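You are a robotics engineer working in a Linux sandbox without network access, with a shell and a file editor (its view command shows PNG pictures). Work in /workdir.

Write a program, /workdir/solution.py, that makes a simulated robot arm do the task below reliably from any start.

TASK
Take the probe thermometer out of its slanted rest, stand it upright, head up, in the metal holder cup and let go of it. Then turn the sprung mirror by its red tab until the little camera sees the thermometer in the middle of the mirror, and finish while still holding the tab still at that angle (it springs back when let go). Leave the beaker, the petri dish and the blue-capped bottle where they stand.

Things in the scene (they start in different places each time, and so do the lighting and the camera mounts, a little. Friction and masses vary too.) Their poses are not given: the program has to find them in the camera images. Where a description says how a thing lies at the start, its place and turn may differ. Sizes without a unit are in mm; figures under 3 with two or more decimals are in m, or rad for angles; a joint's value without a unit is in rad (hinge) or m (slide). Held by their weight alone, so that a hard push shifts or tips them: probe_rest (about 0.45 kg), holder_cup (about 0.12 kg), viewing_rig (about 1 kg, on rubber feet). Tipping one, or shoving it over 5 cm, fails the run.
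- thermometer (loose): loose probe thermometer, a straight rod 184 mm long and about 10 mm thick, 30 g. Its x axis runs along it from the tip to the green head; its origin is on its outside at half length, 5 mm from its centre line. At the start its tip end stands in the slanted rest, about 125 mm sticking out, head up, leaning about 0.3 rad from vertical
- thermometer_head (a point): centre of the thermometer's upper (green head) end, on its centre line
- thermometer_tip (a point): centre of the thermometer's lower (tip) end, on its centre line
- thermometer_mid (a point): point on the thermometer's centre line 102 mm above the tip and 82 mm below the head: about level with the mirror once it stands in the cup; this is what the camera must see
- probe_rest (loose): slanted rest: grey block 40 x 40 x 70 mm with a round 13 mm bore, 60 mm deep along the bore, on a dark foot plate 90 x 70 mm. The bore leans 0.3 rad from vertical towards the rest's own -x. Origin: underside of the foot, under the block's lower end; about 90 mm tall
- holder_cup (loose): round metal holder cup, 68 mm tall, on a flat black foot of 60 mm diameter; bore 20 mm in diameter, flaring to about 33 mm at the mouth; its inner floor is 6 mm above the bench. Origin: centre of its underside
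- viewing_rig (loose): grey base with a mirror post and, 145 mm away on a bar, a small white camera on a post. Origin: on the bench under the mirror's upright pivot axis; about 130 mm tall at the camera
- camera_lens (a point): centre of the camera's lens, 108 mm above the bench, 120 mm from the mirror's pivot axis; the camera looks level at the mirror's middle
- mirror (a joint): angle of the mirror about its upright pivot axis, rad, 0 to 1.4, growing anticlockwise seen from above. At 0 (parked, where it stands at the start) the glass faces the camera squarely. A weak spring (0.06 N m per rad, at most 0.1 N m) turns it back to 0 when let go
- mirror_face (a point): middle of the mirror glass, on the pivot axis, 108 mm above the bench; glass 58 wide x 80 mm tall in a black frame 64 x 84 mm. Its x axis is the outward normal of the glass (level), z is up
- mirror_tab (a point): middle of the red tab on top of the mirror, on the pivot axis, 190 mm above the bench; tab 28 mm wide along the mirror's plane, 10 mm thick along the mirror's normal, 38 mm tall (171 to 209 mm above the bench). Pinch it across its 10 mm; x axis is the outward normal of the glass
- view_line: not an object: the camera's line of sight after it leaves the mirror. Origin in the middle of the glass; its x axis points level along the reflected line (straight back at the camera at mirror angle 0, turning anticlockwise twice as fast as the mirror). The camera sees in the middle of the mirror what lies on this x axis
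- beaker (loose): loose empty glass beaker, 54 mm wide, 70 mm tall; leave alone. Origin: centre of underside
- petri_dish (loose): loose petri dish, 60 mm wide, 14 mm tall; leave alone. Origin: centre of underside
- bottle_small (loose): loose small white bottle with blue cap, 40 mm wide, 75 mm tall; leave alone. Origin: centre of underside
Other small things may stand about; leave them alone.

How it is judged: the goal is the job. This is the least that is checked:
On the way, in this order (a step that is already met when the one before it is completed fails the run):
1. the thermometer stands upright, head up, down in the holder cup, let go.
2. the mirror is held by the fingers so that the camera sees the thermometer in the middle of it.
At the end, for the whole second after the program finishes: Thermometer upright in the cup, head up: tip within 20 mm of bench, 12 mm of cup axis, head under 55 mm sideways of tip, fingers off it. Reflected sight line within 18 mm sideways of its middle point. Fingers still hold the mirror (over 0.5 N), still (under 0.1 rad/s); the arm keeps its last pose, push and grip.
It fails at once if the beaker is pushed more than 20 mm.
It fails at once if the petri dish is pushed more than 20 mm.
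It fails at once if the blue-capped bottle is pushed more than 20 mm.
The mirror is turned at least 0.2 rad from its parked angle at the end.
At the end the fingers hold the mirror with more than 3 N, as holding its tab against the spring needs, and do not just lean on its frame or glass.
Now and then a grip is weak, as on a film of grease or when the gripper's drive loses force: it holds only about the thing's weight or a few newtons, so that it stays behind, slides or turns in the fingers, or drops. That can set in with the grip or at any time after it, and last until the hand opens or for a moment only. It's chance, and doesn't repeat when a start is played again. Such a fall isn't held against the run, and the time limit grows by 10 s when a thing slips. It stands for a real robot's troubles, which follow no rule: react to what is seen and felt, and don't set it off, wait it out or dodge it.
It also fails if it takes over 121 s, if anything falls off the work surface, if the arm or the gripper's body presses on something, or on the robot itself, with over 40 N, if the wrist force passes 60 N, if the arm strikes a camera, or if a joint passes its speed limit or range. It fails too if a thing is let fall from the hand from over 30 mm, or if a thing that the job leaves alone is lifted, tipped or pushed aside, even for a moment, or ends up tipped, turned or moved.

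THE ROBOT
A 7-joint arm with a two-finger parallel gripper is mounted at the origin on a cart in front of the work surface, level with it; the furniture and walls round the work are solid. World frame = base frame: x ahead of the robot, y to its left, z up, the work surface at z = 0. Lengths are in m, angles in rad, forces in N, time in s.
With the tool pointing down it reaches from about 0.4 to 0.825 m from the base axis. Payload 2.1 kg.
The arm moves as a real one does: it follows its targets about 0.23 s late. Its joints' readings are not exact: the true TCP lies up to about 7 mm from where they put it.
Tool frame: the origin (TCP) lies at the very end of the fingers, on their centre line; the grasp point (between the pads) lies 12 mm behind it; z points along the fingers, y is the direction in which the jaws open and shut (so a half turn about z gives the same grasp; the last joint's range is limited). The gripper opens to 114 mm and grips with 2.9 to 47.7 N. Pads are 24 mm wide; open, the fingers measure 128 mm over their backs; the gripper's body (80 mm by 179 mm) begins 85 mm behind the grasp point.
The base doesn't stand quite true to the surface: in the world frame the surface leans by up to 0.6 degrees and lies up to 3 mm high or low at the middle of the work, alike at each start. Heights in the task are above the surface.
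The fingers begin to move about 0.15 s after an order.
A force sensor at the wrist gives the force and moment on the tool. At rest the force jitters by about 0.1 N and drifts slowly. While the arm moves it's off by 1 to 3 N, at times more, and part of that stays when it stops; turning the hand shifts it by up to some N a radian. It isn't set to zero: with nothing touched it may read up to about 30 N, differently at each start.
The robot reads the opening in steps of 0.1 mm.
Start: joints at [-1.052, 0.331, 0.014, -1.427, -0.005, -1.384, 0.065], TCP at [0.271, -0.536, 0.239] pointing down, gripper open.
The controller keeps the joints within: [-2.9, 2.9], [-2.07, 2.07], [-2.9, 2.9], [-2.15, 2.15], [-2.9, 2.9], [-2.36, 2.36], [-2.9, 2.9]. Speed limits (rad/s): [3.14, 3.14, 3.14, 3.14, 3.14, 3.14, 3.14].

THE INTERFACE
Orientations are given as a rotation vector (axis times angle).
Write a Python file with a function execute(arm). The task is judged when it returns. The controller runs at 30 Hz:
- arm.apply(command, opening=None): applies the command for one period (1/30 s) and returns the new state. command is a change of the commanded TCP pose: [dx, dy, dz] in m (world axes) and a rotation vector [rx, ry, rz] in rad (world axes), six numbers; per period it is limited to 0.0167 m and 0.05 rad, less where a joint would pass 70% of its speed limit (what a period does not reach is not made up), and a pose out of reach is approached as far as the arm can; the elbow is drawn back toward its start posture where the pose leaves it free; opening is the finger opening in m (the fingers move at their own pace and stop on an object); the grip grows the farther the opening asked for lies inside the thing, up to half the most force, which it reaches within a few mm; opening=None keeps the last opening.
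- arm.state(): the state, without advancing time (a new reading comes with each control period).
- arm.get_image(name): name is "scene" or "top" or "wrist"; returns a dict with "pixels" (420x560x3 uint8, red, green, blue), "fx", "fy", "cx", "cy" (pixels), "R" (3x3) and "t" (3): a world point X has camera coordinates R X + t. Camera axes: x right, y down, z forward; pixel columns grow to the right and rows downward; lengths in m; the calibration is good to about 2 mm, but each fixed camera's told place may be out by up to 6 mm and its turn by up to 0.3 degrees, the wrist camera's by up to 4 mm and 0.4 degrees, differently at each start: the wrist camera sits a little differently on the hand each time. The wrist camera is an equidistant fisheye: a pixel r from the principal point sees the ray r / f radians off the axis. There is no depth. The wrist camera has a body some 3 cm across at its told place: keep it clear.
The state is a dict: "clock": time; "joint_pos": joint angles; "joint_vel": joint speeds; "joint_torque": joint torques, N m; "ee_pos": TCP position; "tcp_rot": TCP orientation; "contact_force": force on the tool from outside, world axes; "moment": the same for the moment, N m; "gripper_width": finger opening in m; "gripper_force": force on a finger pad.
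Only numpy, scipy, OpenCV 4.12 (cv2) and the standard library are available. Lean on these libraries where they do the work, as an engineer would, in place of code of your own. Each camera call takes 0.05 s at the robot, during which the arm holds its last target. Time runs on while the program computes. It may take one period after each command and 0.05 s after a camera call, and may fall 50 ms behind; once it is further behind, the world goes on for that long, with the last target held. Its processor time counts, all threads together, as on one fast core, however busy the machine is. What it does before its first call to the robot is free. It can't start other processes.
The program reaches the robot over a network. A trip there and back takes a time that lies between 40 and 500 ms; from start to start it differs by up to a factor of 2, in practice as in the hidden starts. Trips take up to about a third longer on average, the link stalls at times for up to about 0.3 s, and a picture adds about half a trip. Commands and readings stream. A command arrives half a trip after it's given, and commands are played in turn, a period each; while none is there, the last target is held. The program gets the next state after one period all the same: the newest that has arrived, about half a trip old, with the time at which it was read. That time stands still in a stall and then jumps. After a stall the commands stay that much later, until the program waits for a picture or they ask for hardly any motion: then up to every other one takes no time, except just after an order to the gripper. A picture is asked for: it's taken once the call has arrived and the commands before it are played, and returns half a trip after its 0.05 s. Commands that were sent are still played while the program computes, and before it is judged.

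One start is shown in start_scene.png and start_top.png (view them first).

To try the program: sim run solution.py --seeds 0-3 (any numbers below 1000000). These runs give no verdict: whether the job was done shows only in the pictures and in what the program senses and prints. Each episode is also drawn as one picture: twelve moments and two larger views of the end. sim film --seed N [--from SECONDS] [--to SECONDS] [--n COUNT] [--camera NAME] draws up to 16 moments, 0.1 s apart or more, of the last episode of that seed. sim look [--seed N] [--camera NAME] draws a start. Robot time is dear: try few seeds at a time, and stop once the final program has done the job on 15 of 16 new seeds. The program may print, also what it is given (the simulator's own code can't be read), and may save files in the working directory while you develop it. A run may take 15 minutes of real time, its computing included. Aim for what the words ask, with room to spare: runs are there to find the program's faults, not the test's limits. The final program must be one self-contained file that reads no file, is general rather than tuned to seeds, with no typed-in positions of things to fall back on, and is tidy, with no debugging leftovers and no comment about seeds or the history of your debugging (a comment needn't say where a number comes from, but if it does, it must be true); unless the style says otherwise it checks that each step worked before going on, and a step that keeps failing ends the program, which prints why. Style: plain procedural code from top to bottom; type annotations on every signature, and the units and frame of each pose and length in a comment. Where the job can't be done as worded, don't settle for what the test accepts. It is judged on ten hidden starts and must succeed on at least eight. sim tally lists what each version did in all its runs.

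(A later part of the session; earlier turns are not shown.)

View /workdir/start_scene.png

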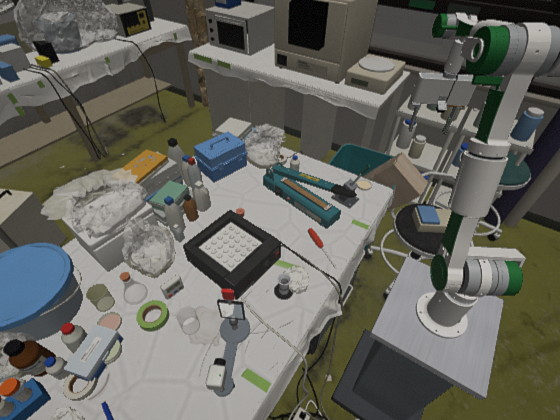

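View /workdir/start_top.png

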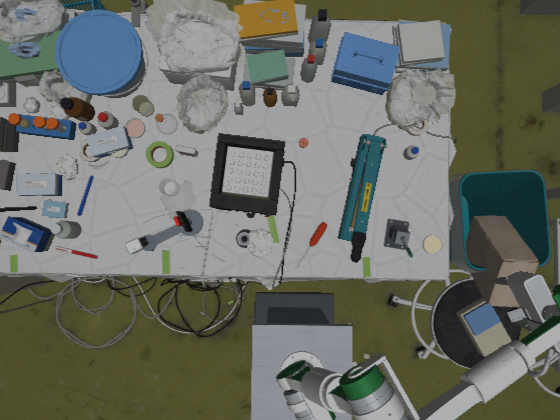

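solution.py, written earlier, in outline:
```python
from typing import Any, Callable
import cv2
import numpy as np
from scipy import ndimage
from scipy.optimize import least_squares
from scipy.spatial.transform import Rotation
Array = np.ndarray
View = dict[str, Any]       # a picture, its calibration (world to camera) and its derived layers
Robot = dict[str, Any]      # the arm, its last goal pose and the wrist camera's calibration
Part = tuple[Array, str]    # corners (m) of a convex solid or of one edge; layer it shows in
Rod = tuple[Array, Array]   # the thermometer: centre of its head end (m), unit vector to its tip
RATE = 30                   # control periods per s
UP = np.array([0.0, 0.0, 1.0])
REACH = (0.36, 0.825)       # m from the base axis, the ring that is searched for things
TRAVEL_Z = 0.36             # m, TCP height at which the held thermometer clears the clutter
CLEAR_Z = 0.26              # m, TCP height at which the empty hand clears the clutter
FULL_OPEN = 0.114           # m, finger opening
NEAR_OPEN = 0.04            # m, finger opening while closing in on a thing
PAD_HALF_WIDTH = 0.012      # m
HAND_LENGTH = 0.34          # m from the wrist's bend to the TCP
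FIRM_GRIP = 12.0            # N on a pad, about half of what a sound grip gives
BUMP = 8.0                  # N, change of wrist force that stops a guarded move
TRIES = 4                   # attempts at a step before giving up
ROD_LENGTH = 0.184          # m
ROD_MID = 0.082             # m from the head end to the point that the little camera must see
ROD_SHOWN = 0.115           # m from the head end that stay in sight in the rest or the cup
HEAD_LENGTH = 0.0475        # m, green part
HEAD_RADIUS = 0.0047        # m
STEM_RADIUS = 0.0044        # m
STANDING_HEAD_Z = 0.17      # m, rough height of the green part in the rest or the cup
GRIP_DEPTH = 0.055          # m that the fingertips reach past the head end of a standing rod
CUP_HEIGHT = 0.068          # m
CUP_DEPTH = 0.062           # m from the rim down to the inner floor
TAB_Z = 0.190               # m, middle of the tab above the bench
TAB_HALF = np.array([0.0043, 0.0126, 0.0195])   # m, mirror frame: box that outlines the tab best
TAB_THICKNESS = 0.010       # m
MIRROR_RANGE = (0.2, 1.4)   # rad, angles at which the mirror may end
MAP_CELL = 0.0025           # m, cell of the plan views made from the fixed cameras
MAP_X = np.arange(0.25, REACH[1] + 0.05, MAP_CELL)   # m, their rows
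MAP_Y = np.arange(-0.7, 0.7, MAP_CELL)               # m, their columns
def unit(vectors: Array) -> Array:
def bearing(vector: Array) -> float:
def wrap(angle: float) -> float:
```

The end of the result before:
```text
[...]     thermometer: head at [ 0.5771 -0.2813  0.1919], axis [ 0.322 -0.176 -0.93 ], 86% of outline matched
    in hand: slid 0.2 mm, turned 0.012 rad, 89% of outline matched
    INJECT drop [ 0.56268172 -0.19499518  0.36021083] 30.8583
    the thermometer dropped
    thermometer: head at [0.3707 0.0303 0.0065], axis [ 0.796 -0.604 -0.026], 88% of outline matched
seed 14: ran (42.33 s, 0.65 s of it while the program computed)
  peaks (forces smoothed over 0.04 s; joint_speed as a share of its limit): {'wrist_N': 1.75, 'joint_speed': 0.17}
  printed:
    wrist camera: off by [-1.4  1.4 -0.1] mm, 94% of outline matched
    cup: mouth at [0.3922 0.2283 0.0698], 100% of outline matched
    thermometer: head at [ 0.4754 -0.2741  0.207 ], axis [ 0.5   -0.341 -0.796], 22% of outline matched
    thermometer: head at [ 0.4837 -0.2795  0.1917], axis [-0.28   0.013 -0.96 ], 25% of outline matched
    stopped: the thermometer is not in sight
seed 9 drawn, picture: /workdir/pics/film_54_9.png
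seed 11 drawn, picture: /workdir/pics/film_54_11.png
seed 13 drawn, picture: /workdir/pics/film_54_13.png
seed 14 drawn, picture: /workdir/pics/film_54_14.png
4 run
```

```bash
cd /workdir; cat > t5.py <<'E'
import pickle,numpy as np,cv2
from solution import *
o=[]
for sd,ii in ((14,(5,6,7)),(9,(-5,-7,-6)),(11,(-5,-7,-6))):
    L,IM=pickle.load(open('data/s%d.pkl'%sd,'rb'));print([(i,round(m['state']['clock']),round(m['state']['ee_pos'][2],3)) for i,m in enumerate(IM)])
    for i in ii:
        v=add_layers(dict(IM[i]));px=v['pixels'][...,::-1].copy()
        if sd==14 and i!=5: px[v['green']>0]=(255,0,255)
        o.append(px)
f=cv2.imread('pics/film_54_13.png')[675:]
cv2.imwrite('pics/a.png',np.vstack([np.hstack(o[i:i+3]) for i in (0,3,6)]+[cv2.resize(f,(1680,630))]))
L,IM=pickle.load(open('data/s9.pkl','rb'))
for c,s,op in L[::6]:
    if 48<s['clock']<66: print(round(s['clock'],2),(s['ee_pos']*1000).round(1),s['contact_force'].round(1),round(s['gripper_width'],4),round(s['gripper_force'],1))
E
python3 t5.py
```

View /workdir/pics/a.png

```text
[(0, 0, np.float64(0.236)), (1, 1, np.float64(0.236)), (2, 1, np.float64(0.236)), (3, 7, np.float64(0.262)), (4, 9, np.float64(0.262)), (5, 13, np.float64(0.282)), (6, 15, np.float64(0.262)), (7, 17, np.float64(0.262)), (8, 20, np.float64(0.362)), (9, 22, np.float64(0.282)), (10, 24, np.float64(0.262)), (11, 26, np.float64(0.262)), (12, 29, np.float64(0.363)), (13, 32, np.float64(0.362)), (14, 36, np.float64(0.282)), (15, 40, np.float64(0.362)), (16, 41, np.float64(0.362)), (17, 41, np.float64(0.362))]
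[(0, 0, np.float64(0.236)), (1, 1, np.float64(0.236)), (2, 1, np.float64(0.236)), (3, 7, np.float64(0.262)), (4, 10, np.float64(0.262)), (5, 15, np.float64(0.282)), (6, 17, np.float64(0.262)), (7, 20, np.float64(0.262)), (8, 23, np.float64(0.219)), (9, 29, np.float64(0.159)), (10, 38, np.float64(0.28)), (11, 40, np.float64(0.26)), (12, 42, np.float64(0.26)), (13, 52, np.float64(0.052)), (14, 63, np.float64(0.28)), (15, 65, np.float64(0.26)), (16, 68, np.float64(0.26)), (17, 78, np.float64(0.051)), (18, 88, np.float64(0.28)), (19, 90, np.float64(0.26)), (20, 93, np.float64(0.26)), (21, 103, np.float64(0.049)), (22, 111, np.float64(0.28)), (23, 113, np.float64(0.26)), (24, 116, np.float64(0.26)), (25, 116, np.float64(0.26)), (26, 117, np.float64(0.26))]
[(0, 0, np.float64(0.236)), (1, 1, np.float64(0.236)), (2, 1, np.float64(0.236)), (3, 6, np.float64(0.262)), (4, 8, np.float64(0.262)), (5, 14, np.float64(0.282)), (6, 16, np.float64(0.262)), (7, 19, np.float64(0.262)), (8, 22, np.float64(0.219)), (9, 27, np.float64(0.158)), (10, 36, np.float64(0.279)), (11, 37, np.float64(0.26)), (12, 39, np.float64(0.26)), (13, 48, np.float64(0.062)), (14, 57, np.float64(0.28)), (15, 59, np.float64(0.26)), (16, 61, np.float64(0.26)), (17, 69, np.float64(0.058)), (18, 86, np.float64(0.28)), (19, 87, np.float64(0.26)), (20, 90, np.float64(0.26)), (21, 98, np.float64(0.057)), (22, 112, np.float64(0.28)), (23, 114, np.float64(0.26)), (24, 116, np.float64(0.26)), (25, 117, np.float64(0.26)), (26, 117, np.float64(0.26))]
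48.1 [463.   22.7  90.6] [-6.2 -3.7 -8.3] 0.04 0.0
48.36 [463.   22.7  73. ] [-6.1 -4.2 -8.4] 0.04 0.0
48.55 [462.9  22.7  63.2] [-6.2 -4.1 -8.5] 0.04 0.0
48.77 [462.9  22.7  55.8] [-6.9 -4.2 -8.7] 0.04 0.0
48.95 [462.9  22.6  52.8] [-6.3 -4.3 -8.6] 0.04 0.0
49.12 [463.   22.5  52.1] [-6.1 -4.3 -8.4] 0.04 0.0
49.36 [462.5  22.4  51.5] [-6.3 -4.3 -8.6] 0.04 0.0
49.53 [462.1  22.3  51.2] [-6.6 -4.1 -8.5] 0.04 0.0
49.71 [461.7  22.1  51. ] [-6.3 -4.1 -8.6] 0.04 0.0
49.94 [462.1  22.3  51.2] [-6.2 -4.2 -8.1] 0.04 0.0
50.14 [462.6  22.5  51.5] [-6.4 -4.2 -8.4] 0.04 0.0
50.36 [462.9  22.7  51.6] [-6.  -4.2 -8.3] 0.04 0.0
50.5 [463.4  23.   51.9] [-6.2 -4.1 -8.2] 0.04 0.0
50.74 [463.8  23.2  52.1] [-6.3 -3.9 -8.3] 0.04 0.0
50.94 [463.9  23.3  52.1] [-6.5 -3.8 -8.3] 0.04 0.0
51.14 [463.9  23.2  52.1] [-6.4 -3.9 -8.3] 0.04 0.0
51.31 [463.7  23.2  52.1] [-6.2 -4.  -8.5] 0.04 0.0
52.12 [463.   22.8  51.7] [-6.5 -4.2 -8.2] 0.04 0.0
52.31 [463.   22.8  51.7] [-6.3 -4.  -8.2] 0.04 0.0
52.51 [463.2  22.9  51.2] [-6.4 -4.1 -8.5] 0.04 0.0
52.72 [463.9  23.3  49.4] [-6.2 -4.5 -8.1] 0.04 0.0
52.88 [463.4  23.3  45.9] [-6.4 -4.  -8.6] 0.04 0.0
53.08 [463.1  23.   40.5] [-6.  -4.4 -8.5] 0.04 0.0
53.31 [463.   23.   34.3] [-6.1 -4.3 -9.2] 0.04 0.0
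53.49 [463.   22.9  30.2] [-6.2 -4.  -9.1] 0.04 0.0
53.71 [463.1  23.   27.5] [-6.9 -4.2 -6.6] 0.04 0.0
53.89 [463.4  22.9  27.2] [-8.4 -3.9 -3.5] 0.04 0.0
54.11 [463.6  22.9  27.1] [-8.6 -3.8 -2.2] 0.04 0.0
54.31 [463.6  22.9  27.1] [-8.5 -3.8 -1.9] 0.04 0.0
54.45 [463.6  22.9  27. ] [-9.5 -3.6 -0. ] 0.04 0.0
54.7 [463.7  22.9  26.8] [-11.2  -3.4   3. ] 0.04 0.0
54.9 [463.8  22.9  26.8] [-11.3  -3.5   3.6] 0.04 0.0
55.11 [463.7  22.9  26.7] [-10.8  -3.5   2.9] 0.04 0.0
55.32 [463.6  22.8  26.9] [-8.5 -3.3  0.3] 0.04 0.0
55.5 [463.5  22.8  27. ] [-7.6 -3.4 -1.4] 0.04 0.0
55.67 [463.5  22.8  27.1] [-7.2 -3.5 -2.3] 0.04 0.0
55.9 [463.5  22.8  27.1] [-6.3 -3.6 -3.3] 0.021 0.0
56.11 [463.1  22.2  27.6] [-6.4 -3.8 -3. ] 0.0008 3.6
56.25 [463.1  21.9  27.6] [-6.6 -3.8 -3. ] 0.0004 2.9
56.51 [463.1  21.9  27.7] [-6.4 -3.7 -3.2] 0.0004 2.8
56.67 [463.1  21.8  27.7] [-6.7 -3.8 -3. ] 0.0004 2.8
56.82 [463.   22.1  27.4] [-6.7 -4.1 -4.5] 0.013 0.0
57.1 [463.1  22.2  27.4] [-7.3 -4.6 -4.4] 0.0396 0.0
57.28 [463.2  22.3  27.4] [-7.6 -4.8 -4.6] 0.04 0.0
57.42 [463.4  22.4  27.4] [-7.4 -4.7 -4.8] 0.04 0.0
57.58 [463.5  22.5  27.7] [-5.6 -4.  -9.1] 0.04 0.0
57.83 [463.6  22.5  53.2] [-6.3 -3.7 -7.7] 0.04 0.0
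58.1 [463.5  22.9  78.5] [-6.4 -4.8 -8.5] 0.04 0.0
58.32 [463.8  22.7  93.3] [-6.  -3.6 -8.3] 0.04 0.0
58.51 [463.6  22.8 104.4] [-6.2 -3.6 -8.4] 0.04 0.0
58.68 [463.8  22.9 123.2] [-4.6 -4.1 -8. ] 0.04 0.0
58.83 [464.1  23.  144.8] [-6.2 -4.  -9.2] 0.04 0.0
59.1 [464.4  23.2 194.8] [-5.9 -4.4 -8.8] 0.04 0.0
59.28 [464.2  24.1 225.7] [-6.1 -3.7 -9.1] 0.04 0.0
59.5 [464.   24.  250.1] [-5.7 -4.  -8.8] 0.04 0.0
59.68 [463.7  23.4 257.4] [-6.  -3.7 -8.6] 0.0464 0.0
59.9 [463.5  23.3 260.5] [-5.8 -3.9 -8.3] 0.0747 0.0
60.11 [464.3  24.5 263.7] [-6.1 -3.6 -8.8] 0.1028 0.0
60.31 [463.1  25.8 265.6] [-5.8 -4.4 -8.7] 0.1133 0.0
60.52 [461.2  27.6 267.7] [-6.  -4.  -8.5] 0.1136 0.0
60.68 [457.   27.5 267.6] [-6.8 -3.8 -8.2] 0.1136 0.0
60.88 [454.  28. 270.] [-6.3 -3.2 -7.8] 0.1136 0.0
61.1 [451.8  29.2 274.2] [-5.3 -4.1 -7.9] 0.1136 0.0
61.26 [450.4  29.3 276.4] [-5.8 -4.  -8.5] 0.1136 0.0
61.51 [448.9  30.8 279.1] [-5.9 -4.  -8.7] 0.1136 0.0
61.69 [448.1  30.6 280.5] [-5.6 -3.6 -8.6] 0.1136 0.0
61.86 [447.9  30.7 281.2] [-5.9 -3.6 -8.7] 0.1136 0.0
62.05 [449.8  32.1 280.7] [-6.3 -3.8 -8.7] 0.1136 0.0
62.29 [450.8  33.5 280.3] [-6.  -3.4 -8.6] 0.1136 0.0
63.16 [450.3  32.9 280.1] [-6.3 -3.8 -8.8] 0.1136 0.0
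63.38 [450.2  32.8 280.1] [-6.1 -3.5 -8.6] 0.1136 0.0
63.54 [450.2  33.1 280.1] [-6.3 -3.8 -8.7] 0.1136 0.0
63.78 [460.7  40.6 274.1] [-6.7 -3.9 -8.7] 0.1136 0.0
63.98 [481.4  60.7 266.2] [-6.5 -3.9 -9. ] 0.1136 0.0
64.2 [493.   73.6 261.1] [-6.3 -3.5 -8.5] 0.1136 0.0
64.4 [494.9  75.9 260.4] [-6.4 -3.6 -8.8] 0.1136 0.0
64.59 [495.3  75.8 260.2] [-6.  -3.6 -8.6] 0.1136 0.0
65.36 [496.1  75.4 260.1] [-6.2 -3.7 -8.3] 0.1136 0.0
65.55 [496.1  75.2 260. ] [-5.9 -3.6 -8.4] 0.1136 0.0
65.72 [496.8  69.8 260.1] [-6.2 -2.8 -8.8] 0.1136 0.0
65.92 [498.3  46.4 260.3] [-6.1 -2.7 -8.7] 0.1136 0.0
```

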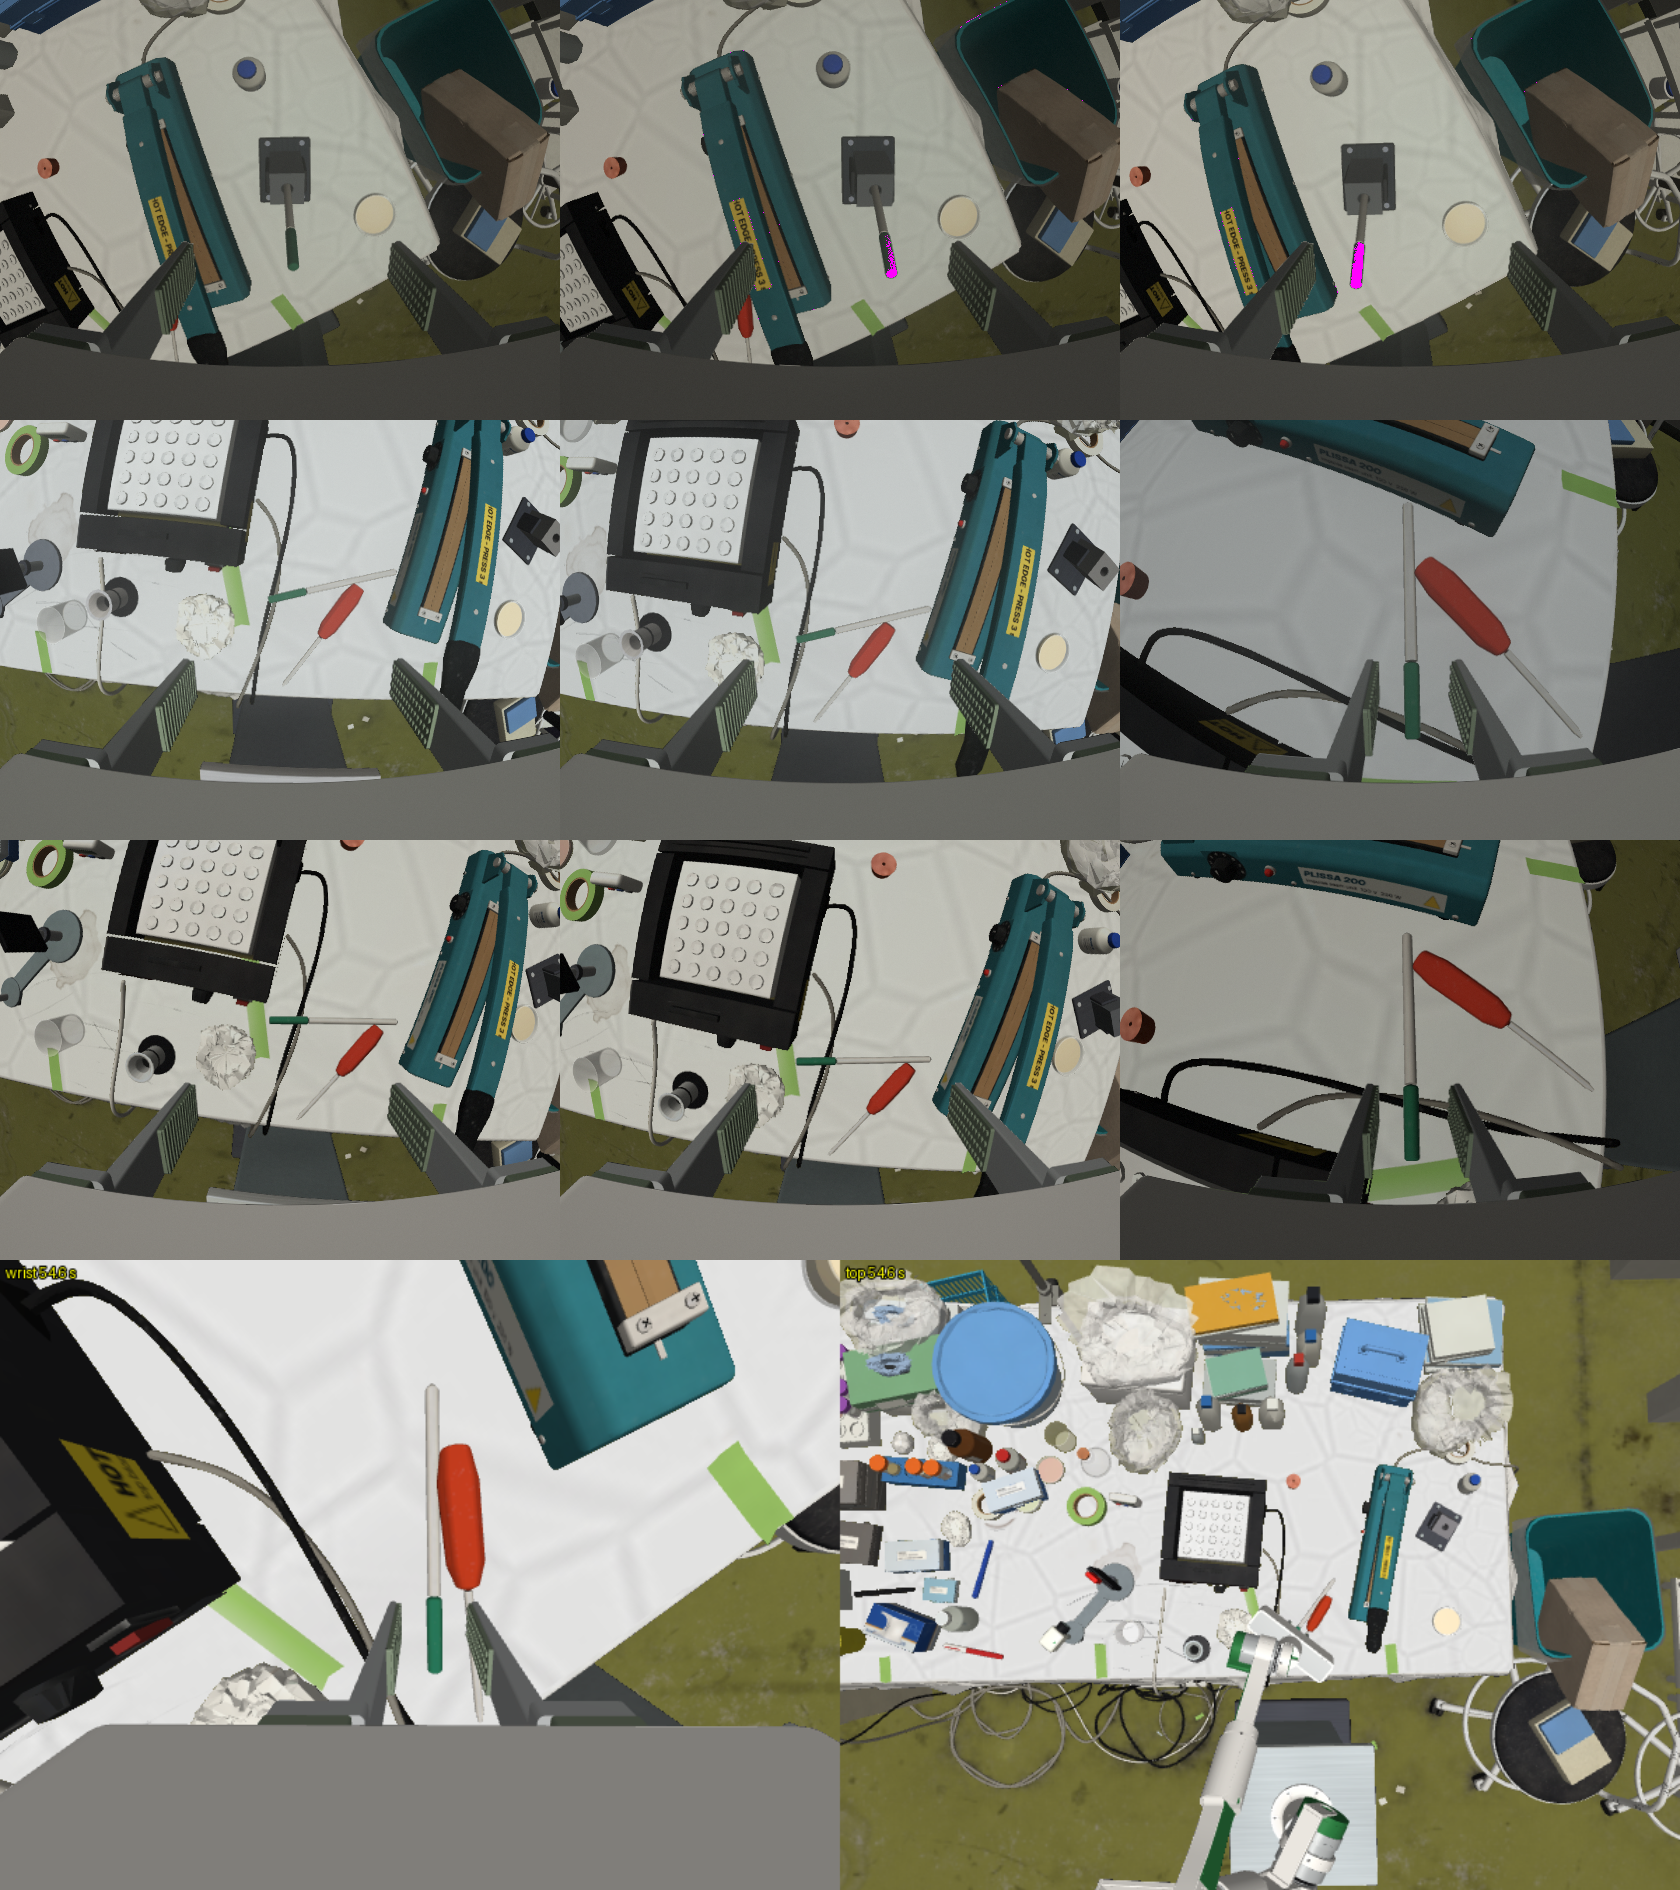

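```bash
cd /workdir; cat > t6.py <<'E'
import pickle,numpy as np,cv2,glob
np.set_printoptions(precision=2,suppress=True,linewidth=170)
def bal(px):
    rgb=px.astype('f4');some=rgb[::5,::5].reshape(-1,3);grey=some[np.ptp(some,axis=1)<=.25*some.mean(1)]
    white=np.median(grey[grey.mean(1)>=np.percentile(grey.mean(1),70)],axis=0);return rgb/white,white
for sd,i,pts in((14,5,[(290,235),(292,250),(287,245),(293,263),(320,250),(290,210),(170,290),(210,200)]),(1,5,[(290,228),(292,240),(294,253),(320,240)]),(7,14,[(290,245),(290,255),(290,275),(275,290)])):
    px=pickle.load(open('data/s%d.pkl'%sd,'rb'))[1][i]['pixels'];b,w=bal(px);h=cv2.cvtColor(b,cv2.COLOR_RGB2HSV);print(sd,w)
    for u,v in pts: print('  ',(u,v),px[v,u],h[v,u],round(float(h[v,u,1]*h[v,u,2]),3))
px=pickle.load(open('data/s14.pkl','rb'))[1][5]['pixels'];b,w=bal(px);h=cv2.cvtColor(b,cv2.COLOR_RGB2HSV)
print(h[240:244,282:300,0].round());print(h[240:244,282:300,1]*h[240:244,282:300,2])
E
python3 t6.py
```

```text
14 [172. 173. 161.]
   (290, 235) [48 61 50] [145.69   0.21   0.35] 0.074
   (292, 250) [47 63 51] [148.72   0.25   0.36] 0.091
   (287, 245) [44 52 45] [151.75   0.15   0.3 ] 0.045
   (293, 263) [50 80 61] [150.81   0.37   0.46] 0.172
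   (320, 250) [172 174 162] [184.16   0.01   1.01] 0.006
   (290, 210) [93 90 83] [11.21  0.05  0.54] 0.025
   (170, 290) [55 60 49] [98.22  0.12  0.35] 0.042
   (210, 200) [37 61 63] [193.18   0.45   0.39] 0.176
1 [176. 180. 163.]
   (290, 228) [41 66 50] [153.11   0.36   0.37] 0.134
   (292, 240) [42 69 51] [150.79   0.38   0.38] 0.145
   (294, 253) [37 67 48] [151.21   0.44   0.37] 0.162
   (320, 240) [177 181 164] [253.08   0.     1.01] 0.001
7 [159. 162. 159.]
   (290, 245) [135 138 134] [78.46  0.01  0.85] 0.009
   (290, 255) [92 94 90] [66.89  0.02  0.58] 0.014
   (290, 275) [153 155 151] [33.89  0.01  0.96] 0.013
   (275, 290) [160 163 159] [58.89  0.01  1.01] 0.006
[[184. 240. 241. 156. 146. 148. 152. 147. 153. 153. 149. 153. 151. 153. 156. 203. 214.   0.]
 [182. 245. 188. 160. 146. 145. 146. 155. 155. 151. 151. 147. 149. 154. 152. 132. 188. 184.]
 [212. 184. 154. 149. 144. 136. 146. 155. 150. 148. 145. 149. 150. 148. 146. 238. 188. 162.]
 [184. 120. 188. 245. 144. 149. 146. 160. 151. 149. 149. 153. 151. 153. 147. 173. 188. 213.]]
[[0.01 0.01 0.01 0.03 0.04 0.05 0.07 0.07 0.08 0.08 0.09 0.09 0.1  0.09 0.1  0.01 0.01 0.  ]
 [0.01 0.   0.01 0.02 0.04 0.04 0.06 0.07 0.07 0.09 0.09 0.09 0.09 0.1  0.1  0.02 0.01 0.01]
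 [0.01 0.01 0.01 0.02 0.04 0.04 0.06 0.06 0.07 0.08 0.09 0.08 0.1  0.09 0.09 0.   0.01 0.02]
 [0.01 0.01 0.01 0.   0.03 0.05 0.06 0.06 0.07 0.08 0.09 0.09 0.09 0.09 0.09 0.01 0.01 0.01]]
```

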